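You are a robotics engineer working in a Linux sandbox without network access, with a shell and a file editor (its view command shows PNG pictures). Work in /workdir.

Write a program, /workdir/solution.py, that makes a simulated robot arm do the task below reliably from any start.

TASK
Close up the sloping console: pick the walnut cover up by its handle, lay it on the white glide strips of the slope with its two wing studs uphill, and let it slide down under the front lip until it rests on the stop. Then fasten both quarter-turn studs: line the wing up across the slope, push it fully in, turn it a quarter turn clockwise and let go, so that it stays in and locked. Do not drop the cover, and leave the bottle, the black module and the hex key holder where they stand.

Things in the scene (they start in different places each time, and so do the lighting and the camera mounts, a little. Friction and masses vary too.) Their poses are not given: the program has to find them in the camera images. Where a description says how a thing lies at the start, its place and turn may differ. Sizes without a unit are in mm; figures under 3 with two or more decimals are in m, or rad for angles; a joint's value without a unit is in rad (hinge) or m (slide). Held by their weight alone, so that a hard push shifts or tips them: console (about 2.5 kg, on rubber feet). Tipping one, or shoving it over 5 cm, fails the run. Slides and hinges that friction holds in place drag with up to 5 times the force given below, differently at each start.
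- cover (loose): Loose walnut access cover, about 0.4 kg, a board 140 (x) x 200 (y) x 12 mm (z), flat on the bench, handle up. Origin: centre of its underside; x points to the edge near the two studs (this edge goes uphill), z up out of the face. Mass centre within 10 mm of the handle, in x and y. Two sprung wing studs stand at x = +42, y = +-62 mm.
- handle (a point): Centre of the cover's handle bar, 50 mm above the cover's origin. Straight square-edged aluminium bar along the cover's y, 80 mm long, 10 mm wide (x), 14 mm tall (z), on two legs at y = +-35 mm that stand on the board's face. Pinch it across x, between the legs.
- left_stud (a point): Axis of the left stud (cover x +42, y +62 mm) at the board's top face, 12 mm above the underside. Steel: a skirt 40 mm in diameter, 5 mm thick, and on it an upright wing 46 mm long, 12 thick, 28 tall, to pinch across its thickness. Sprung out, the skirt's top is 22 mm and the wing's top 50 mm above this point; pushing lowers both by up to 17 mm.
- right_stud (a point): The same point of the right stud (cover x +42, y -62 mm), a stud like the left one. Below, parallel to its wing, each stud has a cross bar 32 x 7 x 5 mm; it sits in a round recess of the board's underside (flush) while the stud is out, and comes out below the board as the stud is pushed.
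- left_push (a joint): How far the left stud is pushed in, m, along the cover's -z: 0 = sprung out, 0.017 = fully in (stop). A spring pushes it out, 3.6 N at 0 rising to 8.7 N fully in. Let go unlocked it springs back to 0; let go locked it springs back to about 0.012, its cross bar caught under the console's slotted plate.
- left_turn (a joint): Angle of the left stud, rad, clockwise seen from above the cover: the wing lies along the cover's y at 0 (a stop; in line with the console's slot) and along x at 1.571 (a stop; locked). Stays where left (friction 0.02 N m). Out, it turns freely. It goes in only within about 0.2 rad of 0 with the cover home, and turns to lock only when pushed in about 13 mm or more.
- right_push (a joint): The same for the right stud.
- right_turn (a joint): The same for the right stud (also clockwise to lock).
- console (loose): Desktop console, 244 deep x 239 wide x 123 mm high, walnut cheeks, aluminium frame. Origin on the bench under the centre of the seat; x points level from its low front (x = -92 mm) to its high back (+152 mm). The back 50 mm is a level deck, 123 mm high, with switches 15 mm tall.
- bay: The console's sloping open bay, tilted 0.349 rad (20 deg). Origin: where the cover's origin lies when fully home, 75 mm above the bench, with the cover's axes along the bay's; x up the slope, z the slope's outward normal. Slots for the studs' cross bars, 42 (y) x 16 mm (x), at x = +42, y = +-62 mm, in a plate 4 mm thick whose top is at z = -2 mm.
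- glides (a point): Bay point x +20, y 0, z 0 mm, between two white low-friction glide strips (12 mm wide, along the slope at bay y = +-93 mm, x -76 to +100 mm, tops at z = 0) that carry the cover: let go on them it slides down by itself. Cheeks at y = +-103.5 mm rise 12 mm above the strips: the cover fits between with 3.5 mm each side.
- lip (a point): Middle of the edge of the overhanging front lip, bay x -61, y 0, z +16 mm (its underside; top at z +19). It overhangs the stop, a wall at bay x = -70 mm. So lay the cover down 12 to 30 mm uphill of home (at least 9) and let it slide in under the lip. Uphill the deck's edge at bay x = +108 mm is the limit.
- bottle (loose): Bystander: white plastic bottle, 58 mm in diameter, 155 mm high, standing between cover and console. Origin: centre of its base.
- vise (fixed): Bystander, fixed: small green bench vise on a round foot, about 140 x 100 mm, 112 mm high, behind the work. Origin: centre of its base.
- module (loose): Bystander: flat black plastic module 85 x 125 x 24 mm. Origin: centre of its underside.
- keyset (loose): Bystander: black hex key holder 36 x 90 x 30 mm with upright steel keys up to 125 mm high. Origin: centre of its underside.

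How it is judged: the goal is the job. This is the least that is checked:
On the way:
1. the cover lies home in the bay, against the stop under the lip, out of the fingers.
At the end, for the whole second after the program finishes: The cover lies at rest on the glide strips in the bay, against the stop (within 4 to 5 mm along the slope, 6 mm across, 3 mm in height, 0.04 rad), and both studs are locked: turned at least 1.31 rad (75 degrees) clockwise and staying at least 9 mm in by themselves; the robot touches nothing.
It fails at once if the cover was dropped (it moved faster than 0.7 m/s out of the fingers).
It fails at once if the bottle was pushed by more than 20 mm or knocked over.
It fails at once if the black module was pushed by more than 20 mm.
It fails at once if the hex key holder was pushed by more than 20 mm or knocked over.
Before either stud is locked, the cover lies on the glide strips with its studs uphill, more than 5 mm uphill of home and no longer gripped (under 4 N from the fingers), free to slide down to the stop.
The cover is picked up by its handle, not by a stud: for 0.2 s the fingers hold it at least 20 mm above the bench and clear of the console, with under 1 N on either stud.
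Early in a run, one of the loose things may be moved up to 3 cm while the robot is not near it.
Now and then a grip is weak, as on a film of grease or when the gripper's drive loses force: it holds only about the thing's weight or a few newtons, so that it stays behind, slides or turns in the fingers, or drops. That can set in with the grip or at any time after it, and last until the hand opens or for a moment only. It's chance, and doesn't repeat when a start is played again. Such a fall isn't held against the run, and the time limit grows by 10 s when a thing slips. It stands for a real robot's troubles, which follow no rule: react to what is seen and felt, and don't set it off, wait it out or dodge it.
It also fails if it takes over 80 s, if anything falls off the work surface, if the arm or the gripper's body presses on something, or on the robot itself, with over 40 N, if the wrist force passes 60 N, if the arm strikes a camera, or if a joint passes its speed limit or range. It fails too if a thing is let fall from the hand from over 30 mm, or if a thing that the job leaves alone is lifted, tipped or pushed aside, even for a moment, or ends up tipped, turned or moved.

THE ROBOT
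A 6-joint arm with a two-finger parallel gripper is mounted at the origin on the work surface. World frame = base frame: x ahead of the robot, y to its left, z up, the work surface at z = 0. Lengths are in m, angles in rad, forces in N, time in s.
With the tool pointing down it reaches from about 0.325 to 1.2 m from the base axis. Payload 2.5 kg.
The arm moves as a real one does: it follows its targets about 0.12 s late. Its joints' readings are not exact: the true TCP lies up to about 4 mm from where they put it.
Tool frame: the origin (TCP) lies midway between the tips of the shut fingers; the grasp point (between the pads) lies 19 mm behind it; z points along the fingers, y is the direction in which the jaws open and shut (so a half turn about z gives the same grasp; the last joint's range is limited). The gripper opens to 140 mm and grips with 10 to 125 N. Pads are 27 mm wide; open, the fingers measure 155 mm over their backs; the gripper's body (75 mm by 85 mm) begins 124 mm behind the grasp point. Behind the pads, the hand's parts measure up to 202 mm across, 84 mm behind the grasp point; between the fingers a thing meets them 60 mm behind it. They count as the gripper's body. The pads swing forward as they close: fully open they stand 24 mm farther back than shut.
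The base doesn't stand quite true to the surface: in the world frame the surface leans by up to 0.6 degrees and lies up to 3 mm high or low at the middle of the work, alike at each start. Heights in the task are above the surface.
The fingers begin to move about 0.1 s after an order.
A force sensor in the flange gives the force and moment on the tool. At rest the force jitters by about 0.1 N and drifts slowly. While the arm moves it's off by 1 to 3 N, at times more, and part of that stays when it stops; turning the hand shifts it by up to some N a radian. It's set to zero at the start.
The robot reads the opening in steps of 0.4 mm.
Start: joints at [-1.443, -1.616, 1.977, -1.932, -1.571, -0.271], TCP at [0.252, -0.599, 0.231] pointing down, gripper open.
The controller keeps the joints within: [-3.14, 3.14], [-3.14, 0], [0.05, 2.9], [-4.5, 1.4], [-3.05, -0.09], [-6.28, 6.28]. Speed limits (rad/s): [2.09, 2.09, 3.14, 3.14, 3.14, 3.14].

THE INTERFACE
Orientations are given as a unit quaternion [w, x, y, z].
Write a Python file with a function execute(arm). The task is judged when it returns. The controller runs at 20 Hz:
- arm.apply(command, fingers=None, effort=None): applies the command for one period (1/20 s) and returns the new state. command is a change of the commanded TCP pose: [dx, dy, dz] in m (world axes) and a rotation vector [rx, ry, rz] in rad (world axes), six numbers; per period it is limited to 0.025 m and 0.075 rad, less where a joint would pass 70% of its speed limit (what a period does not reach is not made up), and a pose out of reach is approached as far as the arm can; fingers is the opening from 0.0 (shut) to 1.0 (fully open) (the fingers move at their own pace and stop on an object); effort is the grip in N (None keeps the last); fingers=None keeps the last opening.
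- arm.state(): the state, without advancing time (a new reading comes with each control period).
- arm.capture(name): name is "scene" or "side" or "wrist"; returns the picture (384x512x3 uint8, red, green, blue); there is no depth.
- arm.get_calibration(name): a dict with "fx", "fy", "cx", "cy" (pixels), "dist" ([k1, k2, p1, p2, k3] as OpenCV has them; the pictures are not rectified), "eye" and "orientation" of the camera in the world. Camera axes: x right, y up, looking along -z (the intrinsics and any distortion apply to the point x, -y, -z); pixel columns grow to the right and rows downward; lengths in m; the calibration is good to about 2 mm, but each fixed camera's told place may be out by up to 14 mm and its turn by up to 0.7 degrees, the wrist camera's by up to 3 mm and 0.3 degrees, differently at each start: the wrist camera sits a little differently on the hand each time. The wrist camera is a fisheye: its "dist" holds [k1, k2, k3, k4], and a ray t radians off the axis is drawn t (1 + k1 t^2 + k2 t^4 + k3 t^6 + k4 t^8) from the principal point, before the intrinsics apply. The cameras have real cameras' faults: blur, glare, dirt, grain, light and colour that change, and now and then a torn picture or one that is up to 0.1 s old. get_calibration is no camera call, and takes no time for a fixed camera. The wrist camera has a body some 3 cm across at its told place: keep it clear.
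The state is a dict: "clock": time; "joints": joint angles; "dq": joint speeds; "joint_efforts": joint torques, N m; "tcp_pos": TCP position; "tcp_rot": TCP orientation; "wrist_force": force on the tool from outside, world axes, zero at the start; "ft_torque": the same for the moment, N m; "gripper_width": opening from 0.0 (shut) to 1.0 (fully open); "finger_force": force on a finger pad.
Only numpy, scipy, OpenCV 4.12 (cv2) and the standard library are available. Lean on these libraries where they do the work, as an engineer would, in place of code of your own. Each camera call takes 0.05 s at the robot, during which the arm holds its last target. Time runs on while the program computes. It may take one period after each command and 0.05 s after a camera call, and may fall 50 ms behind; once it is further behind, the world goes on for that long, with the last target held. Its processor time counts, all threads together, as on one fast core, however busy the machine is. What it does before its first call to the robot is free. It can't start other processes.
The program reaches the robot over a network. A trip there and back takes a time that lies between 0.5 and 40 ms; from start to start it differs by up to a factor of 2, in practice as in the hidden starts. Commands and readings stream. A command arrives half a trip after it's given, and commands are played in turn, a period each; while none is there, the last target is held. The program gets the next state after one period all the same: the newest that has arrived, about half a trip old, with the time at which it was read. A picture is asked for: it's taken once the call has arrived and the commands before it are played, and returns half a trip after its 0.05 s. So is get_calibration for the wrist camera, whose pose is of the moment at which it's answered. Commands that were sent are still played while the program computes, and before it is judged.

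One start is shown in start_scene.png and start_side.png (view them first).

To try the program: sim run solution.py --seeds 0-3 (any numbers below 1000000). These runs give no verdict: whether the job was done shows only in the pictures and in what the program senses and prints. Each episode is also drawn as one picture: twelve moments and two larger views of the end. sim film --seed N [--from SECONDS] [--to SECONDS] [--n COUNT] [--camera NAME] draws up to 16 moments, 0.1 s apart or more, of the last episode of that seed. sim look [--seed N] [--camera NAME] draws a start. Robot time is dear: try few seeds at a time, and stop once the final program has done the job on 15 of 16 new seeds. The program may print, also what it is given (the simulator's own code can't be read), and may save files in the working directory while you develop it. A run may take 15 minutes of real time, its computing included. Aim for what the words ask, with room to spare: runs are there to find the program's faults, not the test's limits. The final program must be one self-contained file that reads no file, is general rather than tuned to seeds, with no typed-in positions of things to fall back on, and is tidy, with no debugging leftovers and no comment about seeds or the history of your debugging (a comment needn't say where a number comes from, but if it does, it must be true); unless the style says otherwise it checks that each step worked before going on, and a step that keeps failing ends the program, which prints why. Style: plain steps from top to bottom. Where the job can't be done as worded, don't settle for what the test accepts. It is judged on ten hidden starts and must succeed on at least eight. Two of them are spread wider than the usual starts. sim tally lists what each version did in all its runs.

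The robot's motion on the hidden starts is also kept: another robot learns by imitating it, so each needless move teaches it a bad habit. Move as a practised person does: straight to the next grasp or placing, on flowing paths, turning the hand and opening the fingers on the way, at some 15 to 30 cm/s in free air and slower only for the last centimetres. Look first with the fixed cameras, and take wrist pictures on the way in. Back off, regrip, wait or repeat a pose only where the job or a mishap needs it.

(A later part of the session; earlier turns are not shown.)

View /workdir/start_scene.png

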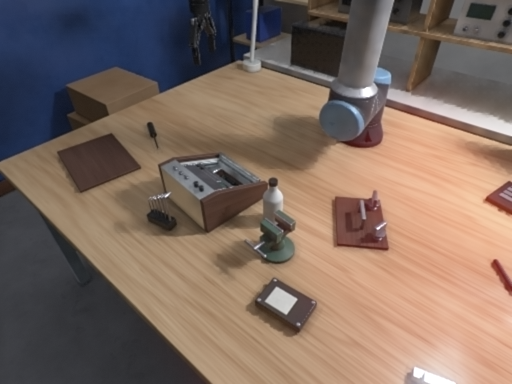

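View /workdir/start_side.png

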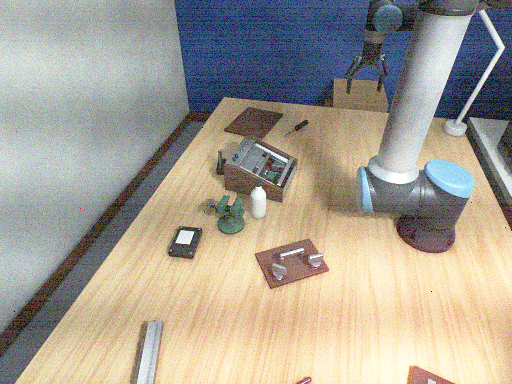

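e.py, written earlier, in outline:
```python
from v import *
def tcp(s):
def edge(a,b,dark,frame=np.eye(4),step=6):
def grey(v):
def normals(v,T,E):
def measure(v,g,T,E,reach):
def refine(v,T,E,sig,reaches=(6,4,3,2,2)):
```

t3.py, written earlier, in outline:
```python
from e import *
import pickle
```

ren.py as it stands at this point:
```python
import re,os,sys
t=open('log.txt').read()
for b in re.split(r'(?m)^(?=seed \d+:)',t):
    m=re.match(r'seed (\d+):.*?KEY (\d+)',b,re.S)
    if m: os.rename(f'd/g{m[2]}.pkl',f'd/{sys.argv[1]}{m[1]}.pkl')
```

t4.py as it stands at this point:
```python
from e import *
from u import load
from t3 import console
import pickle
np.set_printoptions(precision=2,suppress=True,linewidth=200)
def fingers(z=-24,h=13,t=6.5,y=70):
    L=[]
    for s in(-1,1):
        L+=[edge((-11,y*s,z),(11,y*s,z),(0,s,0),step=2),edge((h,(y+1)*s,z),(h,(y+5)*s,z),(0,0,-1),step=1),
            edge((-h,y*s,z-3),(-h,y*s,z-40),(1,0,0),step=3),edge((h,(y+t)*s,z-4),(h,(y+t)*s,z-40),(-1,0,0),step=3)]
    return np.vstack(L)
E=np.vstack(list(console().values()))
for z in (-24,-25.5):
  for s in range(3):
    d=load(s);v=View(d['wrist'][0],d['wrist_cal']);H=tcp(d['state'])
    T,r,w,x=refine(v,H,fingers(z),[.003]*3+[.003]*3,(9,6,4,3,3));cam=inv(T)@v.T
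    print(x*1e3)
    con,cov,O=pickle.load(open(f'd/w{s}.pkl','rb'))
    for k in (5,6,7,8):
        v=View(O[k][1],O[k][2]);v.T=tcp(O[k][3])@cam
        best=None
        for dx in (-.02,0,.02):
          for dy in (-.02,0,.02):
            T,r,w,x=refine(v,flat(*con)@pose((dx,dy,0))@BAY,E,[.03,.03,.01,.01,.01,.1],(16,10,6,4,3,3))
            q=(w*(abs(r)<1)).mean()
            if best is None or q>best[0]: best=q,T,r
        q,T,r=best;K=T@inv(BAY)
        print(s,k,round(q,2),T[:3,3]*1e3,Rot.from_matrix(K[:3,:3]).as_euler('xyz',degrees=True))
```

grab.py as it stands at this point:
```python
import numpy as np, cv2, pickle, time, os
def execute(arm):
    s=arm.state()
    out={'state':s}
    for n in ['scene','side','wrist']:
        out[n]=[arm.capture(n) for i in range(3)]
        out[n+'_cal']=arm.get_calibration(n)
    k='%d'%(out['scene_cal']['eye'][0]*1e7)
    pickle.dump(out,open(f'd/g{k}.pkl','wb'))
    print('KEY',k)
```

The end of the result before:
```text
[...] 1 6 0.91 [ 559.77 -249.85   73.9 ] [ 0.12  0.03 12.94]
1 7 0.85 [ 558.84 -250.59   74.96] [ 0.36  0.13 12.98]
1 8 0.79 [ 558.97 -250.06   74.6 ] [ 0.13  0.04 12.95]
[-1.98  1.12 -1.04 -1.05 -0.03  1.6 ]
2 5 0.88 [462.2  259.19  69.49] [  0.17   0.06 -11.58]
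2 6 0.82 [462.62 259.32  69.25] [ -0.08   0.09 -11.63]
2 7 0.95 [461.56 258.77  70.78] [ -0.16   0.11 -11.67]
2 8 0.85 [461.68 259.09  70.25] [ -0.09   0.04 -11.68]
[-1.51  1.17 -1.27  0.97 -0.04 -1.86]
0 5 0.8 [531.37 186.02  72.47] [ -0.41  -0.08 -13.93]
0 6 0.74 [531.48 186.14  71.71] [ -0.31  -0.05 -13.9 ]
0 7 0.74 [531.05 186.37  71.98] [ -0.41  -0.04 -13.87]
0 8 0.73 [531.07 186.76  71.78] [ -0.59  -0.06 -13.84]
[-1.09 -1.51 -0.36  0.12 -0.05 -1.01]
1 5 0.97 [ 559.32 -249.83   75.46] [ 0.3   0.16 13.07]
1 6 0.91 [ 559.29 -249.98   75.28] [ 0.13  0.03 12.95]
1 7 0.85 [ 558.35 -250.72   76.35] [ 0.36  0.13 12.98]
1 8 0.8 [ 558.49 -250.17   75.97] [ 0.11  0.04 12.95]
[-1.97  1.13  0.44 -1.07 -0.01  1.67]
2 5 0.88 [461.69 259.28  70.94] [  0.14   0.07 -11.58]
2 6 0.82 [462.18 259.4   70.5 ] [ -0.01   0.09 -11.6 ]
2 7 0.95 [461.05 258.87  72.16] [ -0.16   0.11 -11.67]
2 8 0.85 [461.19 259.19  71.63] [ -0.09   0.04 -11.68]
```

```bash
cd /workdir; cat > t5.py <<'E'
from e import *
from t3 import console,DECK
import pickle
np.set_printoptions(precision=2,suppress=True,linewidth=200)
E=np.vstack(list(console().values()))
X={'plate':edge((20,-80,-2),(20,80,-2),(-1,0,0)),'lipback':edge((-78,-100,19),(-78,100,19),(-1,0,0)),'lipfront':edge((-61,-100,19),(-61,100,19),(1,0,0)),'deckfront':edge((102,-100,123),(102,100,123),(-1,0,0),DECK),
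'deckback':edge((152,-100,123),(152,100,123),(-1,0,0),DECK)}
for s in range(3):
    con,cov,O=pickle.load(open(f'd/w{s}.pkl','rb'))
    for k in (5,6,7,8):
        v=View(O[k][1],O[k][2]);best=None
        for dx in (-.02,0,.02):
          for dy in (-.02,0,.02):
            T,r,w,x=refine(v,flat(*con)@pose((dx,dy,0))@BAY,E,[.03,.03,.01,.01,.01,.1],(16,10,6,4,3,3))
            q=(w*(abs(r)<1)).mean()
            if best is None or q>best[0]: best=q,T,r
        T=best[1];out=''
        for n,e in X.items():
            u,nn,off,w=measure(v,grey(v),T,e,7);out+=f' {n} {np.median(off):.1f} w{w.mean():.1f}'
        print(s,k,out)
E
python3 t5.py
```

```text
0 5  plate 0.6 w1.0 lipback -0.6 w1.0 lipfront 0.8 w0.9 deckfront 5.1 w0.4 deckback -4.1 w0.4
0 6  plate 0.7 w1.0 lipback -0.7 w1.0 lipfront 0.9 w0.7 deckfront 6.6 w0.6 deckback -3.0 w0.3
0 7  plate 1.0 w1.0 lipback -0.4 w1.0 lipfront 0.6 w0.9 deckfront 6.4 w0.4 deckback 4.9 w0.8
0 8  plate 0.4 w1.0 lipback -1.0 w1.0 lipfront 1.1 w1.0 deckfront 6.2 w0.6 deckback -3.4 w0.3
1 5  plate 0.1 w1.0 lipback -0.9 w1.0 lipfront 0.7 w1.0 deckfront 3.9 w1.0 deckback 2.7 w0.4
1 6  plate 0.1 w1.0 lipback -1.3 w1.0 lipfront 0.8 w1.0 deckfront 4.6 w1.0 deckback -3.2 w0.2
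1 7  plate 0.2 w1.0 lipback -1.6 w1.0 lipfront 1.0 w1.0 deckfront 5.1 w1.0 deckback -1.1 w1.0
1 8  plate 0.1 w1.0 lipback -1.7 w1.0 lipfront 1.0 w1.0 deckfront 4.8 w0.9 deckback -3.5 w0.2
2 5  plate 0.3 w1.0 lipback -0.7 w1.0 lipfront -0.1 w0.9 deckfront 4.6 w1.0 deckback 0.2 w0.9
2 6  plate 0.2 w1.0 lipback -0.9 w1.0 lipfront -0.1 w1.0 deckfront 5.3 w1.0 deckback -0.1 w0.5
2 7  plate 0.2 w1.0 lipback -1.6 w1.0 lipfront 0.5 w1.0 deckfront 4.5 w0.8 deckback -2.8 w0.9
2 8  plate 0.1 w1.0 lipback -1.5 w1.0 lipfront 0.4 w1.0 deckfront 5.1 w0.9 deckback 0.3 w0.6
```

```bash
cd /workdir; cat > solution.py <<'E'
"""Lay the walnut cover into the sloping console and lock its two quarter-turn studs.

The fixed cameras find the cover and the console roughly, by colour. The wrist camera then fits
their edges to about a millimetre. Poses are 4x4 matrices in m; model drawings are in mm.
"""
import cv2
import numpy as np
from numpy.linalg import inv, norm
from scipy.ndimage import maximum_filter
from scipy.spatial.transform import Rotation
from scipy.special import expit

cv2.setNumThreads(1)

MM = 1e-3
PERIOD = 0.05
QUARTER = np.pi / 2
FULL_OPENING = 140 * MM
CLEAR_OPENING = 58 * MM     # clears a stud, and lets the handle slide home between the fingers
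HANDLE_GRIP, WING_GRIP = 60, 30
HANDLE_TIPS = 21 * MM       # fingertips above the cover's underside when holding the handle
WING_TIPS = 35.5 * MM       # the same when holding a wing: just above the skirt
STUD_TRAVEL, STUD_CAUGHT = 17 * MM, 12 * MM
LAY_UPHILL = 20 * MM
LOOK_HEIGHT = 170 * MM      # fingertips above everything on the bench
CARRY_HEIGHT = 200 * MM     # cover's underside above everything on the bench
STUDS = {"left": (42 * MM, 62 * MM, 0), "right": (42 * MM, -62 * MM, 0)}
TRIES = 4


class Failure(Exception):
    """A step that cannot be completed."""


# ---------------------------------------------------------------- geometry

def pose(position=(0, 0, 0), rotvec=(0, 0, 0)):
    T = np.eye(4)
    T[:3, :3] = cv2.Rodrigues(np.array(rotvec, float))[0]
    T[:3, 3] = position
    return T


def pose_from_quat(position, quat):
    T = pose(position)
    T[:3, :3] = Rotation.from_quat(quat, scalar_first=True).as_matrix()
    return T


def rotvec(R):
    return Rotation.from_matrix(R[:3, :3]).as_rotvec()


def transform(T, points):
    return np.asarray(points) @ T[:3, :3].T + T[:3, 3]


def heading(T):
    return np.arctan2(T[1, 0], T[0, 0])


def wrap(angle):
    return (angle + np.pi) % (2 * np.pi) - np.pi


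def hand(side, height, turn=0.0):
    """Tool pose over a frame: jaws across its x, camera on its +y or -y side, turned clockwise."""
    return pose((0, 0, height), (0, 0, side * QUARTER - turn)) @ pose(rotvec=(np.pi, 0, 0))


def grid(xs, ys, zs):
    """All combinations of the coordinates (mm), as points in m."""
    return np.stack(np.meshgrid(xs, ys, zs, indexing="ij"), -1).reshape(-1, 3) * MM


BAY = pose((0, 0, 75 * MM), (0, -0.349, 0))     # the bay in the console's frame


# ---------------------------------------------------------------- pictures

class View:
    """A picture together with the camera model that maps world points into it."""

    def __init__(self, image, calibration, camera=None):
        self.image, self.calibration = image, calibration
        if camera is None:
            camera = pose_from_quat(calibration["eye"], calibration["orientation"]) @ np.diag([1, -1, -1, 1])
        self.camera = camera
        self.free = np.ones(image.shape[:2], np.float32)    # 0 where something is in the way
        self.free[[0, -1]] = self.free[:, [0, -1]] = 0
        grey = image.astype(np.float32) @ np.float32([0.2, 0.4, 0.4])
        median = cv2.medianBlur(grey, 3)
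        self.grey = cv2.GaussianBlur(np.where(abs(grey - median) > 30, median, grey), (0, 0), 0.8)

    def project(self, points):
        c, k = self.calibration, self.calibration["dist"]
        local = ((points - self.camera[:3, 3]).reshape(-1, 3) @ self.camera[:3, :3]).astype(np.float32)
        depth = np.maximum(local[:, 2], MM)
        x, y = local[:, 0] / depth, local[:, 1] / depth
        r2 = x * x + y * y + 1e-12
        if len(k) == 4:
            r = np.sqrt(r2)
            t = np.arctan(r)
            scale = t / r * np.polyval(np.float32([*k[::-1], 1]), t * t)
        else:
            scale = np.polyval(np.float32([k[4], k[1], k[0], 1]), r2)
        pixels = np.stack([x * scale * c["fx"] + c["cx"], y * scale * c["fy"] + c["cy"]], -1)
        return pixels.reshape(*points.shape[:-1], 2)

    def eye_in(self, frame):
        return transform(inv(frame), self.camera[:3, 3])

    def hide(self, frame, corners):
        """Mark the convex body with these corners as being in the way."""
        hull = cv2.convexHull(np.rint(self.project(transform(frame, corners))).astype(np.int32))
        cv2.fillConvexPoly(self.free, hull, 0)

    def hide_gripper(self, tool, opening):
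        half, tip = opening / MM / 2, -24 * (opening / FULL_OPENING) ** 2
        for s in (-1, 1):
            pad = grid([-16, 16], [s * (half - 2), s * (half + 10)], [tip + 2, tip - 62])
            knuckle = grid([-20, 20], [s * (half - 2), s * (half + 32)], [tip - 62, tip - 78])
            root = grid([-20, 20], [s * 4, s * 72], [-145])
            self.hide(tool, pad)
            self.hide(tool, np.vstack([knuckle, root]))

    def hide_cover(self, cover):
        self.hide(cover, grid([-73, 73], [-103, 103], [0, 12]))
        for stud in STUDS.values():
            self.hide(cover, stud + grid([-23, 23], [-23, 23], [29, 62]))


def sample(image, pixels, interpolation=cv2.INTER_LINEAR):
    return cv2.remap(image, pixels.astype(np.float32), None, interpolation)


# ---------------------------------------------------------------- rough search by colour

def material_maps(view):
    """How much each pixel looks like walnut, metal or bench, judged against the bench's colour."""
    red, green, blue = cv2.split(np.log(cv2.GaussianBlur(view.image, (0, 0), 0.8).astype(np.float32) + 6))
    colour = np.dstack([green, red - green, blue - green])
    size = np.array(green.shape[::-1])

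    def terms(pixels):
        u, v = np.moveaxis(2 * pixels / size - 1, -1, 0)
        return np.stack([np.ones_like(u), u, v, u * u, u * v, v * v], -1)

    pixels = view.project(grid(np.arange(250, 900, 25), np.arange(-600, 600, 25), [0]))
    pixels = pixels[((pixels > 0) & (pixels < size - 1)).all(1)]
    seen = sample(colour, pixels[None])[0]
    bench = np.median(seen, 0)
    for _ in range(4):
        weight = 1 / (1 + (((seen - bench) / [0.15, 0.05, 0.05]) ** 2).sum(1, keepdims=True))
        shading = np.linalg.lstsq(terms(pixels) * weight, seen * weight, rcond=None)[0]
        bench = terms(pixels) @ shading
    cells = np.dstack(np.meshgrid(np.arange(4, size[0], 8), np.arange(4, size[1], 8)))
    bench = np.clip(terms(cells) @ shading, bench.min(0), bench.max(0)).astype(np.float32)
    light, redder, bluer = cv2.split(colour - cv2.resize(bench, size))
    dark = expit((-light - 0.42) / 0.08)
    metal = expit((bluer - redder - 0.2) / 0.04) * expit((-redder - 0.03) / 0.025) * expit((light + 1.1) / 0.1)
    return {"walnut": dark * expit((redder + 0.05) / 0.025), "metal": metal, "bench": (1 - dark) * (1 - metal)}


def cover_marks():
    """(material, points, weight) of the cover lying on the bench."""
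    board = grid(np.linspace(-60, 60, 6), np.linspace(-90, 90, 8), [12])
    around = np.vstack([grid([-84, 84], np.linspace(-90, 90, 7), [6]),
                        grid(np.linspace(-60, 60, 5), [-114, 114], [6])])
    fittings = np.vstack([grid([36, 48], [-68, -56, 56, 68], [45]), grid([0], [-30, -10, 10, 30], [54])])
    return [("walnut", board, 1), ("bench", around, 0.8), ("walnut", around, -0.3),
            ("metal", fittings, 0.5), ("walnut", fittings, -0.3)]


def console_marks():
    """(material, points, weight) of the console, as the fixed cameras see it from its left."""
    bay = transform(BAY, grid(np.linspace(-50, 85, 5), np.linspace(-90, 90, 5), [0]))
    deck = grid([110, 140], np.linspace(-92, 92, 6), [123])
    cheeks = np.vstack([transform(BAY, grid(np.linspace(-85, 100, 7), [-112, 112], [12])),
                        grid([125, 145], [-112, 112], [123])])
    flank = np.vstack([grid(np.linspace(-70, 140, 5), [119], [15, 40]), grid([60, 100, 140], [119], [80])])
    around = np.vstack([grid(np.linspace(-80, 140, 6), [135], [0]), grid([168], np.linspace(-110, 110, 6), [0])])
    return [("metal", bay, 0.6), ("metal", deck, 0.6), ("walnut", cheeks, 0.6),
            ("walnut", flank, 0.5), ("bench", around, 0.3)]


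def search_bench(views, maps, marks, yaws, away_from=None):
    """Slide the marks over the bench in all views; return the best pose and its score."""
    step, pad = 8, 27
    xs, ys = np.arange(250, 830, step), np.arange(-560, 561, step)
    wide_xs, wide_ys = (a[0] + step * np.arange(-pad, len(a) + pad) for a in (xs, ys))
    total = 0
    for view, materials in zip(views, maps):
        score = np.zeros((len(yaws), len(xs), len(ys)), np.float32)
        for material, points, weight in marks:
            levels = np.rint(points[:, 2] / MM / 6) * 6
            layers = {z: weight / len(points) * sample(
                materials[material], view.project(grid(wide_xs, wide_ys, [z])).reshape(len(wide_xs), -1, 2))
                for z in set(levels)}
            for k, yaw in enumerate(yaws):
                cells = np.rint(transform(pose(rotvec=(0, 0, yaw)), points)[:, :2] / MM / step).astype(int) + pad
                for (i, j), z in zip(cells, levels):
                    score[k] += layers[z][i:i + len(xs), j:j + len(ys)]
        # The cameras' calibrations disagree by a cell or two.
        total = total + (2 * maximum_filter(score, (1, 3, 3)) + score) / 3 / len(views)
    if away_from is not None:
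        total[:, np.hypot(xs[:, None] * MM - away_from[0], ys * MM - away_from[1]) < 0.17] = 0
    k, i, j = np.unravel_index(total.argmax(), total.shape)
    return pose((xs[i] * MM, ys[j] * MM, 0), (0, 0, yaws[k])), total.max()


# ---------------------------------------------------------------- exact fit by edges
# An edge model is an array of triples: a point of the edge, one along it, one on its darker side.

def edge(start, end, dark, step=6):
    start, end = np.array(start, float), np.array(end, float)
    length = norm(end - start)
    count = max(int(length / step), 1)
    points = start + (end - start) * (np.arange(count)[:, None] + 0.5) / count
    return np.stack([points, points + (end - start) / length, points + dark], 1) * MM


def finger_edges():
    """Outline of the fully open pads, in the tool frame."""
    edges = []
    for s in (-1, 1):
        edges += [edge((-11, 70 * s, -25), (11, 70 * s, -25), (0, s, 0), 2),
                  edge((13, 71 * s, -25), (13, 75 * s, -25), (0, 0, -1), 1),
                  edge((-13, 70 * s, -28), (-13, 70 * s, -64), (1, 0, 0), 3),
                  edge((13, 76.5 * s, -28), (13, 76.5 * s, -64), (-1, 0, 0), 3)]
    return np.vstack(edges)


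def bay_edges():
    """The console's edges seen from above, in the bay's frame."""
    slope = [edge((20, -80, -2), (20, 80, -2), (-1, 0, 0)),                         # slotted plate
             edge((-61, -100, 19), (-61, 100, 19), (1, 0, 0), 10),                  # lip
             edge((-77, -100, 19), (-77, 100, 19), (-1, 0, 0))]
    deck = [edge((97.5, -100, 123), (97.5, 100, 123), (-1, 0, 0))]
    for s in (-1, 1):
        slope += [edge((-88, 119.5 * s, 12), (104, 119.5 * s, 12), (0, -s, 0), 5),  # cheek
                  edge((-93.5, 106 * s, 12), (-93.5, 117 * s, 12), (1, 0, 0), 3),
                  edge((50, 44 * s, -2), (50, 80 * s, -2), (-1, 0, 0)),             # slot
                  edge((34, 44 * s, -2), (34, 80 * s, -2), (1, 0, 0)),
                  edge((36, 41 * s, -2), (48, 41 * s, -2), (0, s, 0), 4)]
        deck += [edge((102, 119.5 * s, 123), (150, 119.5 * s, 123), (0, -s, 0), 4),
                 edge((102, 103.5 * s, 123), (150, 103.5 * s, 123), (0, s, 0), 4),
                 edge((152, 106 * s, 123), (152, 117 * s, 123), (-1, 0, 0), 3)]
    return np.vstack(slope + [transform(inv(BAY), e) for e in deck])


def skirt_edges(eye, stud, push=0.0):
    """Outline of a stud's skirt as seen from the eye, in the cover's frame."""
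    angles = np.linspace(0, 2 * np.pi, 30, endpoint=False)
    out = np.stack([np.cos(angles), np.sin(angles), 0 * angles], 1)
    points = stud + 20 * MM * out
    points[:, 2] = np.where(((eye - points) * out).sum(1) > 0, 29, 34) * MM - push
    return np.stack([points, points + np.cross((0, 0, MM), out), points + MM * out], 1)


def cover_edges(eye, pushes=(0.0, 0.0), seated=False):
    """The cover's edges as seen from the eye. In the bay only the board's uphill edge stands out."""
    edges = [skirt_edges(eye, stud, push) for stud, push in zip(STUDS.values(), pushes)]
    for s in (-1, 1):
        edges += [edge((5 * s, -38, 57), (5 * s, 38, 57), (s, 0, 0)),
                  edge((-4, 40 * s, 57), (4, 40 * s, 57), (0, s, 0), 2.5)]
        if s > 0 or not seated:
            z = 0 if s * eye[0] > 70 * MM else 12
            edges.append(edge((70 * s, -97, z), (70 * s, 97, z), (-s, 0, 0)))
        if not seated:
            z = 0 if s * eye[1] > 100 * MM else 12
            edges.append(edge((-67, 100 * s, z), (67, 100 * s, z), (0, -s, 0)))
    return np.vstack(edges)


def edges_in_picture(view, frame, edges):
    """Pixels of the edge points, unit tangents, and unit normals towards the darker side."""
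    pixels, ahead, dark = view.project(transform(frame, edges)).transpose(1, 0, 2)
    tangents = (ahead - pixels) / (norm(ahead - pixels, axis=1, keepdims=True) + 1e-9)
    normals = tangents[:, ::-1] * np.float32([1, -1])
    return pixels, tangents, normals * np.sign(((dark - pixels) * normals).sum(1, keepdims=True))


def measure_edges(view, frame, edges, reach):
    """Find each edge point within `reach` pixels along its normal: offset and weight."""
    pixels, tangents, normals = edges_in_picture(view, frame, edges)
    steps = np.arange(-reach - 1, reach + 1.1, 0.5)
    lines = pixels[:, None] + steps[:, None] * normals[:, None]
    profile = np.mean([sample(view.grey, lines + k * tangents[:, None], cv2.INTER_CUBIC) for k in (-1.5, 0, 1.5)], 0)
    fall = profile[:, :-2] - profile[:, 2:]
    before, here, after, steps = fall[:, :-2], fall[:, 1:-1], fall[:, 2:], steps[2:-2]
    peaks = np.maximum(here, 0) * ((here >= before) & (here > after))
    best = np.arange(len(pixels)), (peaks * np.exp(-0.85 * (steps / reach) ** 2)).argmax(1)
    curvature = np.minimum(before - 2 * here + after, -1e-6)[best]
    offsets = steps[best[1]] + np.clip(0.25 * (before - after)[best] / curvature, -0.5, 0.5)
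    contrast = np.clip(peaks[best] / (profile.mean(1) + 15) / 0.08, 0, 1)
    return pixels, normals, offsets, contrast * sample(view.free, pixels[None])[0]


def refine(view, guess, edges, spread, reaches=(6, 4, 3, 3)):
    """Fit the pose to the edges, with `spread` (3 m, 3 rad) as the prior about the guess.

    Returns the pose, the number of edge points that agree with it, and the number in sight.
    """
    prior = np.array(spread, float) ** -2
    frame, change = guess, np.zeros(6)
    for reach in reaches:
        pixels, normals, offsets, weights = measure_edges(view, frame, edges, reach)
        moved = view.project(np.array([transform(frame @ pose(d[:3], d[3:]), edges[:, 0]) for d in np.eye(6) * MM]))
        jacobian = ((moved - pixels) * normals).sum(2).T / MM
        errors = offsets
        for _ in range(4):
            weighted = jacobian.T * weights / (1 + (4 * errors / reach) ** 2) ** 2
            step = np.linalg.solve(weighted @ jacobian + np.diag(prior), weighted @ offsets - prior * change)
            errors = offsets - jacobian @ step
        change = change + step
        frame = guess @ pose(change[:3], change[3:])
    return frame, weights[abs(errors) < 1].sum(), sample(view.free, pixels[None]).sum()


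def fit(view, guesses, model, shifts, spread, keep=4):
    """Try every guess at every shift, refine the most promising, and return the best pose.

    `model(eye)` gives the edges. Returns None when too few of them are found in the picture.
    """
    smooth = cv2.GaussianBlur(np.log(view.grey + 15), (0, 0), 2)
    fall = [-cv2.Sobel(smooth, cv2.CV_32F, dx, 1 - dx) * view.free / 8 for dx in (1, 0)]
    candidates = []
    for guess in guesses:
        edges = model(view.eye_in(guess))[::3]
        normals = edges_in_picture(view, guess, edges)[2]
        pixels = view.project(transform(guess, edges[:, 0]) + (shifts @ guess[:3, :3].T)[:, None])
        du, dv = sample(fall[0], pixels), sample(fall[1], pixels)
        scores = ((du * normals[:, 0] + dv * normals[:, 1]) / (np.sqrt(du * du + dv * dv) + 0.03)).sum(1)
        candidates.append((scores.max(), guess @ pose(shifts[scores.argmax()])))
    candidates.sort(key=lambda candidate: -candidate[0])
    fits = [refine(view, start, model(view.eye_in(start)), spread) for _, start in candidates[:keep]]
    frame, agreeing, in_sight = max(fits, key=lambda result: result[1])
    return frame if agreeing > max(30, 0.5 * in_sight) else None


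def turned(frame, axis, degrees):
    return [frame @ pose(rotvec=np.radians(angle) * np.array(axis)) for angle in degrees]


def square(reach, step=4):
    """Shifts in the xy plane, up to `reach` mm each way."""
    along = np.arange(-reach, reach + 1, step)
    return grid(along, along, [0])


def wing_angle(view, cover, stud, push=0.0):
    """The clockwise turn of a stud: the direction in which its wing's top shows long straight edges."""
    angles = np.arange(-0.1, QUARTER + 0.11, 0.02)
    patch = grid(np.arange(-8, 8.1, 0.5), np.arange(-20, 21, 2), [61 - push / MM])
    scores = []
    for angle in angles:
        pixels = view.project(transform(cover @ pose(stud, (0, 0, -angle)), patch)).reshape(33, -1, 2)
        slopes = np.diff(sample(view.grey, pixels), axis=0)
        scores.append(abs(np.sign(slopes) * np.sqrt(abs(slopes))).mean(1).sum() * 0
                      + ((np.sign(slopes) * np.sqrt(abs(slopes))).mean(1) ** 2).sum())
    return float(np.clip(angles[np.argmax(scores)], 0, QUARTER))


def stud_push(view, cover, stud):
    """How far a stud is in, judged by its skirt: sprung out, or caught under the plate."""
    def agreeing(push):
        edges = skirt_edges(view.eye_in(cover), stud, push)
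        return refine(view, cover, edges, [0.0002] * 3 + [1e-5] * 3, (3, 3))[1]
    return max((0.0, STUD_CAUGHT), key=agreeing)


# ---------------------------------------------------------------- the arm

def rounded(corners, radius):
    """A dense path through the corners, each one rounded off over up to `radius`."""
    t = np.linspace(0, 1, 40)[:, None]
    path = [corners[:1]]
    for before, corner, after in zip(corners, corners[1:], corners[2:]):
        a, b = (corner + (p - corner) * min(0.6, radius / (norm(p - corner) + 1e-9)) for p in (before, after))
        path += [path[-1][-1] + (a - path[-1][-1]) * t[1:], ((1 - t) ** 2 * a + 2 * t * (1 - t) * corner + t * t * b)[1:]]
    return np.vstack(path + [path[-1][-1] + (corners[-1] - path[-1][-1]) * t[1:]])


def azimuth(T):
    return np.arctan2(T[1, 3], T[0, 3])


def plan_spin(start, goal, last_joint):
    """The turn about the vertical from start to goal that is shortest for the last joint, and
    where that joint ends up. A quarter turn of its range is kept free for the studs."""
    swing = azimuth(goal) - azimuth(start)
    travel = wrap(swing - heading(goal) + heading(start))
    travel += 2 * np.pi * (int(last_joint + travel < -5.8) - int(last_joint + travel > 4.2))
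    return swing - travel, last_joint + travel


class Robot:
    """Smooth motions, the gripper and the wrist camera."""

    SPEED, TURN_SPEED, ACCELERATION = 0.3, 1.4, 0.9

    def __init__(self, arm):
        self.arm = arm
        self.state = arm.state()
        self.target = self.tool
        self.lens = arm.get_calibration("wrist")
        self.mount = inv(self.tool) @ View(arm.capture("wrist"), self.lens).camera

    @property
    def tool(self):
        return pose_from_quat(self.state["tcp_pos"], self.state["tcp_rot"])

    @property
    def opening(self):
        return self.state["gripper_width"] * FULL_OPENING

    @property
    def force(self):
        return np.array(self.state["wrist_force"])

    def step(self, target=None, opening=None, effort=None):
        """One control period, with a new target pose or the last one held."""
        target = self.target if target is None else target
        command = np.r_[target[:3, 3] - self.target[:3, 3], rotvec(target[:3, :3] @ self.target[:3, :3].T)]
        self.state = self.arm.apply(command, None if opening is None else opening / FULL_OPENING, effort)
        self.target = target

    def move(self, goal, via=(), radius=0.05, spin=None, turn_span=(0, 1), speed=SPEED, opening=None, stop=None):
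        """Go to the goal past the via points, turning the hand over the given part of the path.

        Returns False if `stop()` cut the motion short.
        """
        start = self.target
        path = rounded(np.array([start[:3, 3], *via, goal[:3, 3]]), radius)
        lengths = norm(np.diff(path, axis=0), axis=1) + 1e-7
        progress = np.r_[0, np.cumsum(lengths)] / lengths.sum()
        if spin is None:
            spin = wrap(heading(goal) - heading(start))
        tilt = rotvec(inv(start) @ pose(rotvec=(0, 0, -spin)) @ goal)
        share = np.clip((progress - turn_span[0]) / (turn_span[1] - turn_span[0]), 0, 1)
        if turn_span != (0, 1):
            share = 0.5 * share + 0.5 * share ** 2 * (3 - 2 * share)
        angles = np.diff(share) * norm(start[:3, :3] @ tilt + (0, 0, spin))
        # Run at the speed limit of whichever is slower, travel or turn, with ramps at both ends.
        cruise = np.r_[0, np.cumsum(np.maximum(lengths / speed, angles / self.TURN_SPEED))]
        periods = max(int(np.ceil(cruise[-1] / PERIOD)), 1)
        ramp = np.hanning(int(1.5 * max(speed, 0.2) / self.ACCELERATION / PERIOD))[1:-1]
        pace = np.cumsum(np.convolve(np.ones(periods), ramp))
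        for time in pace / pace[-1] * cruise[-1]:
            k = np.interp(time, cruise, share)
            target = pose(rotvec=(0, 0, k * spin)) @ start @ pose(rotvec=k * tilt)
            target[:3, 3] = [np.interp(time, cruise, axis) for axis in path.T]
            self.step(target, opening)
            if stop is not None and stop():
                return False
        return True

    def resistance(self):
        """A gauge of how hard something pushes back along the fingers, counted from now."""
        zero, axis = self.force, self.target[:3, 2]
        return lambda: (zero - self.force) @ axis

    def press(self, distance, speed, stop):
        """Creep along the fingers' direction until `stop()`; returns whether it came."""
        for _ in range(int(distance / speed / PERIOD)):
            if stop():
                return True
            self.step(self.target @ pose((0, 0, speed * PERIOD)))
        return stop()

    def settle(self):
        """Wait until the arm has caught up with its target."""
        for _ in range(10):
            self.step()
            if abs(self.state["dq"]).max() < 0.012:
                break

    def set_fingers(self, opening, effort=None):
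        """Open or close the fingers and wait until they have arrived or stopped on something."""
        widths = []
        while len(widths) < 40:
            self.step(opening=opening, effort=effort)
            widths.append(self.opening)
            if abs(widths[-1] - opening) < 2 * MM or (len(widths) > 5 and np.ptp(widths[-3:]) < 0.5 * MM):
                break

    def look(self, mask=True):
        """A wrist picture from the arm at rest."""
        self.settle()
        image = self.arm.capture("wrist")
        self.state = self.arm.state()
        view = View(image, self.lens, self.tool @ self.mount)
        if mask:
            view.hide_gripper(self.tool, self.opening)
        return view


# ---------------------------------------------------------------- the steps of the job

def calibrate_wrist_camera(robot):
    """Find how the camera really sits on the hand from where it sees the open fingers."""
    for _ in range(TRIES):
        view = robot.look(mask=False)
        fingers = fit(view, [robot.tool], lambda eye: finger_edges(), square(5, 1), [0.003] * 6)
        if fingers is not None:
            robot.mount = inv(fingers) @ view.camera
            return
    raise Failure("the wrist camera does not show the fingers")


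def survey(arm):
    """Rough poses of the bay and the cover from the fixed cameras."""
    for _ in range(TRIES):
        views = [View(arm.capture(name), arm.get_calibration(name)) for name in ("scene", "side")]
        maps = [material_maps(view) for view in views]
        console, console_score = search_bench(views, maps, console_marks(), np.radians(np.arange(-70, 71, 5)))
        cover, cover_score = search_bench(views, maps, cover_marks(), np.radians(np.arange(-180, 180, 7.5)),
                                          away_from=transform(console, (0.03, 0, 0)))
        if console_score > 1.4 and cover_score > 1.1:
            return console @ BAY, cover
    raise Failure("the fixed cameras do not show both console and cover")


def camera_side(robot, cover):
    """The side of the cover, +1 or -1, that the wrist camera is on."""
    return np.sign(robot.target[:3, 0] @ cover[:3, 1])


def clear_of_base(start, goal, least=0.44):
    """A via point that bends the straight path outwards, if that passes too close to the base."""
    middle = (start + goal) / 2
    wanted = min(least, norm(start[:2]), norm(goal[:2]))
    lack = wanted - norm(middle[:2])
    return [middle + np.r_[middle[:2], 0] / norm(middle[:2]) * 2 * lack] if lack > 0.02 else []


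def look_at_cover(robot, cover, bay):
    """Go above the cover, from the side that needs the least turning, and fit its pose."""
    def plan(side):
        above = cover @ hand(side, LOOK_HEIGHT)
        joint = robot.state["joints"][5]
        spin, at_cover = plan_spin(robot.target, above, joint)
        at_bay = plan_spin(above, bay @ hand(side, 0), at_cover)[1]
        return abs(at_cover - joint) + abs(at_bay - at_cover), above, spin

    _, above, spin = min(map(plan, (1, -1)), key=lambda option: option[0])
    robot.move(above, clear_of_base(robot.target[:3, 3], above[:3, 3]), radius=1, spin=spin, opening=FULL_OPENING)
    guesses = turned(cover, (0, 0, 1), np.add.outer([0, 180], np.arange(-12, 13, 3)).ravel())
    for _ in range(TRIES):
        view = robot.look()
        found = fit(view, guesses, cover_edges, square(56), [0.01, 0.01, 0.005, 0.002, 0.002, 0.05])
        if found is not None:
            return found, {name: wing_angle(view, found, stud) for name, stud in STUDS.items()}
    raise Failure("the wrist camera does not find the cover")


def grip_handle(robot, cover):
    """Come down on the handle and pinch it; returns whether it is between the fingers."""
    side = camera_side(robot, cover)
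    resistance = robot.resistance()
    robot.move(cover @ hand(side, HANDLE_TIPS), [transform(cover, (0, 0, 0.1))], turn_span=(0, 0.6),
               speed=0.18, opening=36 * MM, stop=lambda: resistance() > 12)
    robot.set_fingers(0, HANDLE_GRIP)
    return abs(robot.opening - 10 * MM) < 3 * MM


def cover_in_hand(robot, view, grasp):
    """The cover's pose in the tool frame. It can only slide between the pads and pivot on them."""
    pivot = pose((0, 0, 50 * MM))
    guesses = [g @ inv(pivot) for g in turned(robot.tool @ grasp @ pivot, (1, 0, 0), np.arange(-24, 25, 4))]
    shifts = grid([0], np.arange(-12, 13, 3), np.arange(-30, 7, 3))
    cover = fit(view, guesses, cover_edges, shifts, [0.001, 0.005, 0.005, 0.03, 0.002, 0.005], keep=2)
    return None if cover is None else inv(robot.tool) @ cover


def lay_cover(robot, cover, bay):
    """Carry the cover to the bay, lay it on the glide strips and let go; returns the bay's pose."""
    side = camera_side(robot, cover)
    grasp = inv(hand(side, HANDLE_TIPS))

    def dropped():
        return robot.opening < 5 * MM

    # Hold the cover off to one side at first, so that the camera sees past it into the bay.
    over = bay @ pose((LAY_UPHILL, -side * 0.05, 0.125)) @ inv(grasp)
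    raised = np.r_[robot.target[:2, 3], CARRY_HEIGHT + HANDLE_TIPS]
    rise = raised[2] - robot.target[2, 3]
    spin = plan_spin(robot.target, over, robot.state["joints"][5])[0]
    robot.move(over, [raised], radius=0.07, spin=spin, stop=dropped,
               turn_span=((rise - 0.04) / (rise + norm(over[:3, 3] - raised)), 1))
    view = robot.look()
    grasp = cover_in_hand(robot, view, grasp)
    view.hide_cover(robot.tool @ grasp)
    bay = fit(view, turned(bay, BAY[2, :3], np.arange(-12, 13, 2)), lambda eye: bay_edges(),
              np.array([transform(inv(BAY), p + BAY[:3, 3]) for p in square(56)]), [0.01, 0.01, 0.005, 0.004, 0.004, 0.05])

    def holding_at(height):
        return bay @ pose((LAY_UPHILL, 0, height)) @ inv(grasp)

    robot.move(holding_at(0.022), [holding_at(0.06)[:3, 3]], speed=0.18, stop=dropped)
    view = robot.look()
    grasp = cover_in_hand(robot, view, grasp)
    view.hide_cover(robot.tool @ grasp)
    bay = fit(view, [bay], lambda eye: bay_edges(), square(4, 2), [0.003, 0.003, 0.001, 0.002, 0.002, 0.01])
    resistance = robot.resistance()
    robot.move(holding_at(0.003), speed=0.06, stop=lambda: resistance() > 6)
    robot.press(0.008, 0.01, lambda: resistance() > 3)
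    robot.set_fingers(CLEAR_OPENING)
    return bay


def fasten(robot, bay, name, angle):
    stud = STUDS[name]
    side = SIDE[0]
    above = bay @ pose(stud) @ hand(side, 0.09, angle)
    here = transform(inv(bay), robot.target[:3, 3])
    robot.move(above, [transform(bay, (here[0], here[1], 0.09))], radius=0.025, turn_span=(0.25, 1), speed=0.22)
    view = robot.look()
    cover = fit(view, turned(bay, (0, 0, 1), [-2, 0, 2]), lambda eye: cover_edges(eye, PUSH, seated=True),
                grid(np.arange(-4, 30, 2), np.arange(-6, 7, 2), [0]), [0.005, 0.005, 0.001, 0.002, 0.002, 0.02])
    print(name, (inv(bay) @ cover)[:3, 3] / MM, rotvec(inv(bay) @ cover), angle, wing_angle(view, cover, stud))
    angle = wing_angle(view, cover, stud)
    axis = cover @ pose(stud)
    resistance = robot.resistance()
    robot.move(axis @ hand(side, WING_TIPS, angle), turn_span=(0, 0.5), speed=0.12, opening=28 * MM, stop=lambda: resistance() > 10)
    robot.set_fingers(0, WING_GRIP)
    robot.move(axis @ hand(side, WING_TIPS, 0.04))
    resistance = robot.resistance()
    robot.move(axis @ hand(side, WING_TIPS - 0.014, 0.04), speed=0.05, stop=lambda: resistance() > 15)
    robot.press(0.005, 0.008, lambda: resistance() > 13)
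    height = (inv(axis) @ robot.target)[2, 3]
    print('height', height)
    robot.move(axis @ hand(side, height + 0.001, QUARTER - 0.04))
    robot.set_fingers(CLEAR_OPENING)
    PUSH[list(STUDS).index(name)] = STUD_CAUGHT


SIDE = [1]
PUSH = [0, 0]


def execute(arm):
    robot = Robot(arm)
    calibrate_wrist_camera(robot)
    bay, cover = survey(arm)
    cover, angles = look_at_cover(robot, cover, bay)
    print(grip_handle(robot, cover), angles)
    bay = lay_cover(robot, cover, bay)
    SIDE[0] = camera_side(robot, bay)
    for name in STUDS:
        fasten(robot, bay, name, angles[name])
    robot.move(robot.target @ pose((0, 0, -0.08)))
    robot.look()
E
cat > harness.py <<'E'

# ---- recording harness (development only)
import pickle as _pk, traceback as _tb
_execute=execute; _L=dict(steps=[],pics=[],fits=[]); _fit=fit; _refine=refine; _last=[]
def refine(*a,**k):
    r=_refine(*a,**k); _last.append((r,a[2])); return r
def fit(view,*a,**k):
    _last.clear(); r=_fit(view,*a,**k); b=max(_last,key=lambda x:x[0][1])
    _L['fits'].append((_A[0].state()['clock'],view.image,view.calibration,view.camera,view.free.astype('u1'),b[0],b[1],r is not None,a[0]))
    print('  fit t=%.1f %d/%d %s'%(_L['fits'][-1][0],b[0][1],b[0][2],'' if r is not None else 'REJECT'),np.round(b[0][0][:3,3]*1e3,1),np.round(Rotation.from_matrix(b[0][0][:3,:3]).as_euler('xyz',degrees=True),1))
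    return r
_A=[]
class _Arm:
    def __init__(s,a): s.a=a
    def state(s): return s.a.state()
    def get_calibration(s,n):
        c=s.a.get_calibration(n); _L[n]=c; return c
    def capture(s,n):
        im=s.a.capture(n); _L['pics'].append((n,im,s.a.state())); return im
    def apply(s,c,f=None,e=None):
        st=s.a.apply(c,f,e); _L['steps'].append((np.array(c),f,e,st)); return st
def execute(arm):
    _A.append(arm)
    try: _execute(_Arm(arm))
    except Exception: print(_tb.format_exc())
    k='%d'%(arm.get_calibration('scene')['eye'][0]*1e7)
    _pk.dump(_L,open(f'd/g{k}.pkl','wb'));print('KEY',k)
E
cat > run.sh <<'E'
cat solution.py harness.py > dev.py; sim run dev.py --seeds $1 > log.txt; python3 ren.py r; cat log.txt >> all.log; grep -v KEY log.txt
E
cat > show.py <<'E'
import sys,pickle
from solution import *
o=[]
for s in sys.argv[1:]:
  L=pickle.load(open(f'd/r{s}.pkl','rb'))
  for t,im,cal,cam,free,(T,n,m),E,ok,g in L['fits'][1:]:
    v=View(im,cal,cam);v.free=free.astype('f4');p,nn,off,w=measure_edges(v,T,E,3)
    a=(im[:,:,::-1]*(0.6+0.4*free[...,None])).astype('u1').copy()
    for u,x,ww in zip(p,off,w): cv2.circle(a,tuple(np.rint(u).astype(int)),1,(0,255,0) if abs(x)<1 and ww>.5 else (0,0,255),-1)
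    cv2.putText(a,f'{s} t={t:.1f} {n:.0f}/{m:.0f} {ok}',(5,15),0,.5,(0,255,255),1);o.append(a)
while len(o)%4:o.append(o[0]*0)
cv2.imwrite('a.png',np.vstack([np.hstack(o[i:i+4]) for i in range(0,len(o),4)]))
E
cat > tr.py <<'E'
import sys,pickle
from solution import *
np.set_printoptions(precision=1,suppress=True,linewidth=200,floatmode='fixed')
L=pickle.load(open(f'd/r{sys.argv[1]}.pkl','rb'));a,b=map(float,sys.argv[2:4])
for c,f,e,s in L['steps'][::int(sys.argv[4]) if len(sys.argv)>4 else 1]:
    if a<=s['clock']<=b:
        T=pose_from_quat(s['tcp_pos'],s['tcp_rot']);R=T[:3,:3]
        print('%.2f'%s['clock'],'cmd',R.T@c[:3]*1e3,'%.3f'%norm(c[3:]),'p',s['tcp_pos']*1e3,'h%.2f'%heading(T),'F',R.T@s['wrist_force'],'M',R.T@s['ft_torque']*100,'w%.1f ff%.0f dq%.3f'%(s['gripper_width']*140,s['finger_force'],abs(s['dq']).max()))
E
bash run.sh 1-2; python3 show.py 1 2
```

View /workdir/a.png

```text
seed 1: ran (11.36 s, 0.32 s of it while the program computed)
  peaks (forces smoothed over 0.04 s; joint_speed as a share of its limit): {'wrist_N': 8.86, 'joint_speed': 0.37}
  printed:
      fit t=0.2 78/78  [ 253.4 -597.4  232.1] [-180.     0.   -67.1]
      fit t=4.4 136/198  [517.5 328.1  -5.7] [ 0.   0.  36.3]
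    True {'left': 0.5800000000000002, 'right': 0.42000000000000015}
      fit t=8.8 69/99  [ 525.7 -206.1  198.1] [ -0.1 -19.9  14.9]
      fit t=8.9 113/116  [ 559.4 -250.3   74.7] [  0.6 -20.   13. ]
      fit t=10.1 39/103 REJECT [ 578.  -259.1   87.5] [-18.6 -20.   13. ]
    Traceback (most recent call last):
      File "/workdir/dev.py", line 678, in execute
        try: _execute(_Arm(arm))
             ~~~~~~~~^^^^^^^^^^^
      File "/workdir/dev.py", line 649, in execute
        bay = lay_cover(robot, cover, bay)
      File "/workdir/dev.py", line 604, in lay_cover
        view.hide_cover(robot.tool @ grasp)
                        ~~~~~~~~~~~^~~~~~~
    ValueError: matmul: Input operand 1 does not have enough dimensions (has 0, gufunc core with signature (n?,k),(k,m?)->(n?,m?) requires 1)
    
seed 2: ran (23.47 s, 0.38 s of it while the program computed)
  peaks (forces smoothed over 0.04 s; joint_speed as a share of its limit): {'wrist_N': 40.04, 'joint_speed': 0.53}
  printed:
      fit t=0.2 78/78  [ 250.6 -597.6  231.3] [179.9   0.  -67.2]
      fit t=3.1 145/198  [ 546.3 -144.4   -2.1] [-0.   0.  20.8]
    True {'left': 0.7200000000000002, 'right': 0.3800000000000001}
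      fit t=7.2 68/100  [450.6 301.2 198.2] [ -0.4 -19.9 -10. ]
      fit t=7.3 96/99  [461.9 259.5  70.8] [ -0.2 -20.  -11.7]
      fit t=8.4 69/100  [472.8 257.3  97.3] [ -0.3 -19.9 -11.7]
      fit t=8.4 122/126  [462.6 259.6  70.3] [ -0.2 -20.  -11.6]
      fit t=11.0 89/122  [462.2 259.3  70.5] [ -0.2 -20.  -11.5]
    left [-0.23730743 -0.35386927  0.28000069] [ 3.73043687e-05 -1.96615558e-04  1.48192996e-03] 0.7200000000000002 0.7200000000000002
    height 0.017099999999999997
      fit t=17.2 52/73  [461.7 257.   70. ] [ -0.3 -20.  -11.3]
    right [-0.4809354  -2.68665303 -0.21817476] [8.03800908e-05 6.94390306e-05 4.69732822e-03] 0.3800000000000001 0.3600000000000001
    height 0.018300000000000066
seed 1 drawn, picture: /workdir/pics/film_23_1.png
seed 2 drawn, picture: /workdir/pics/film_23_2.png
2 run
```

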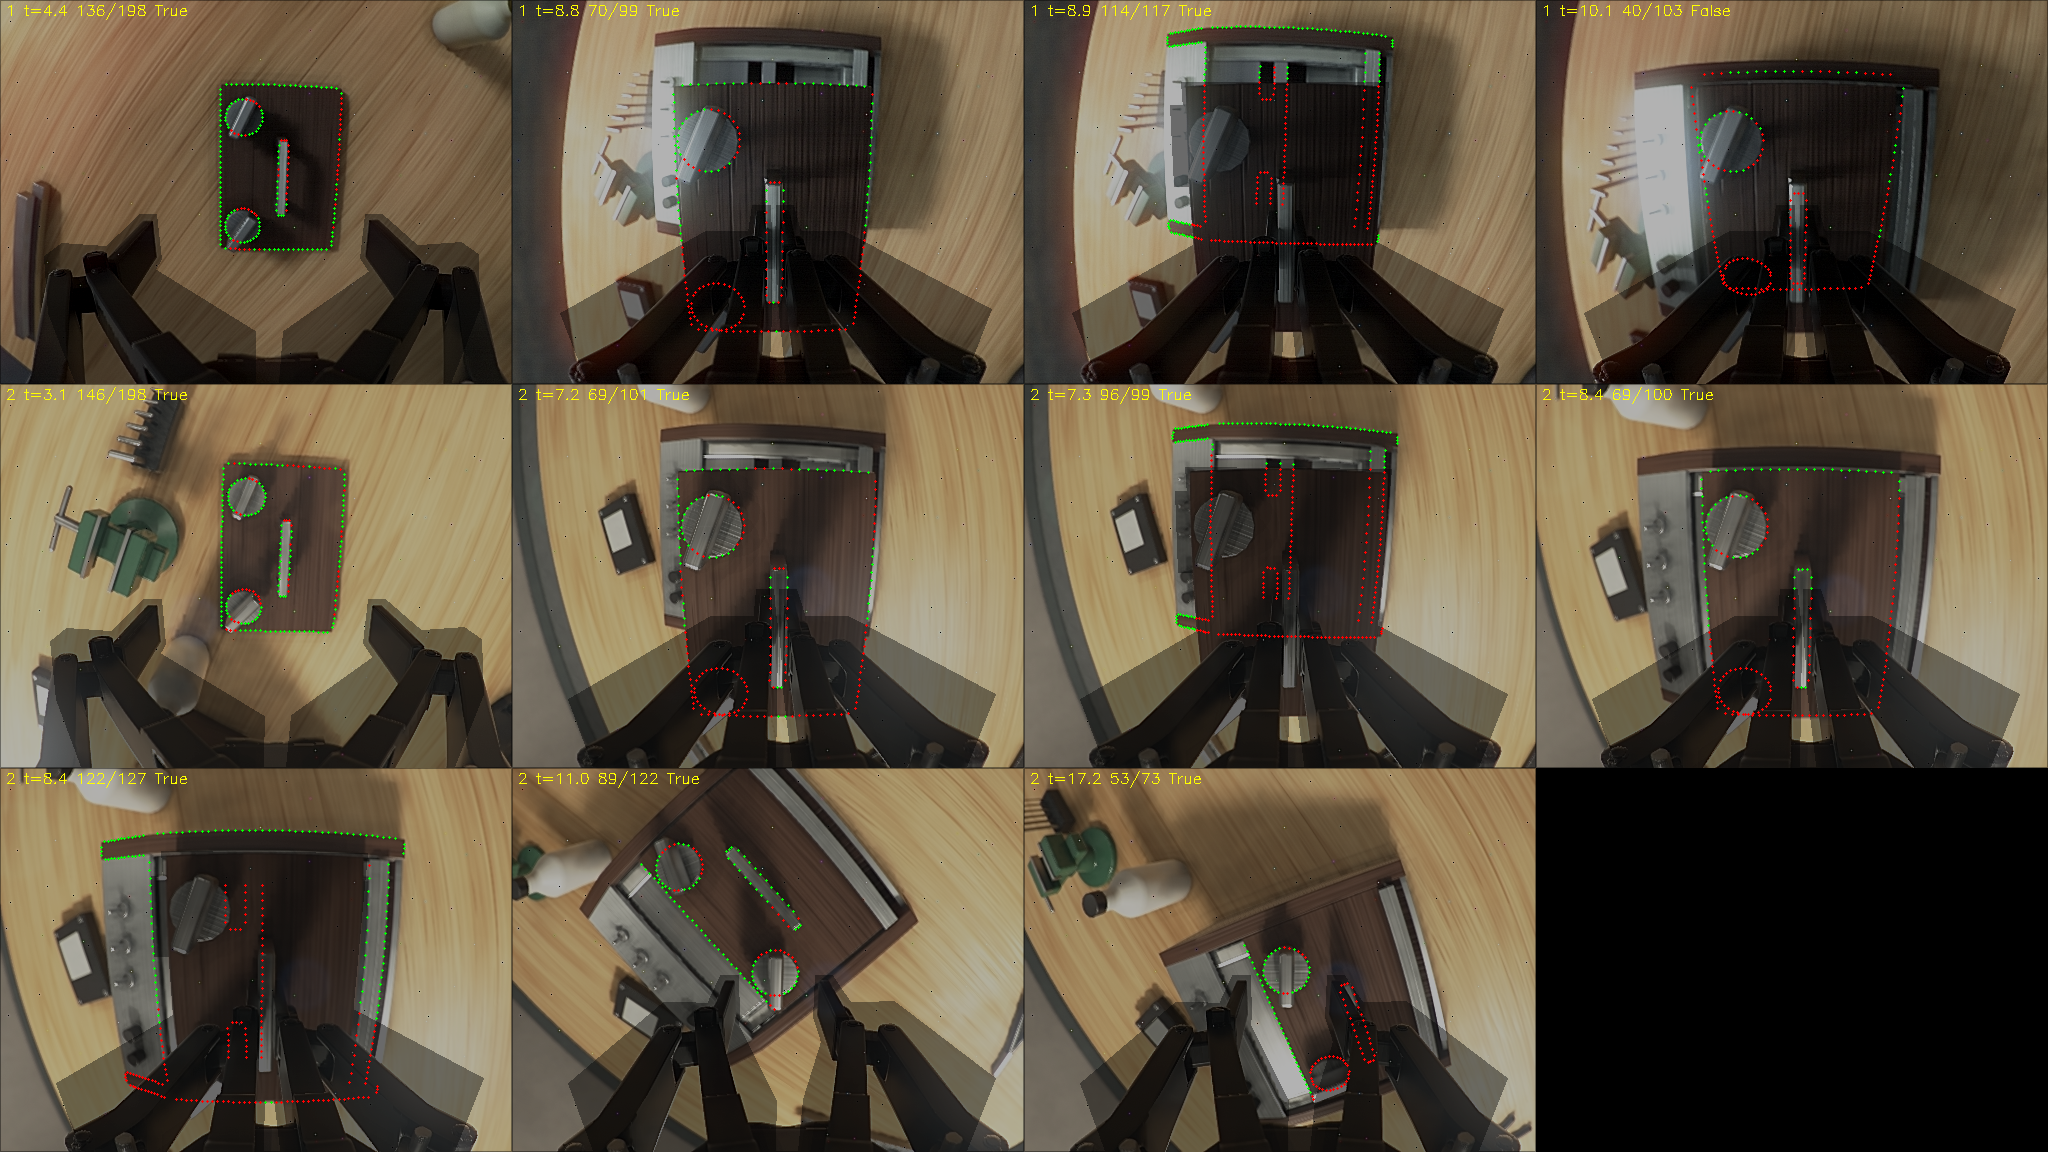

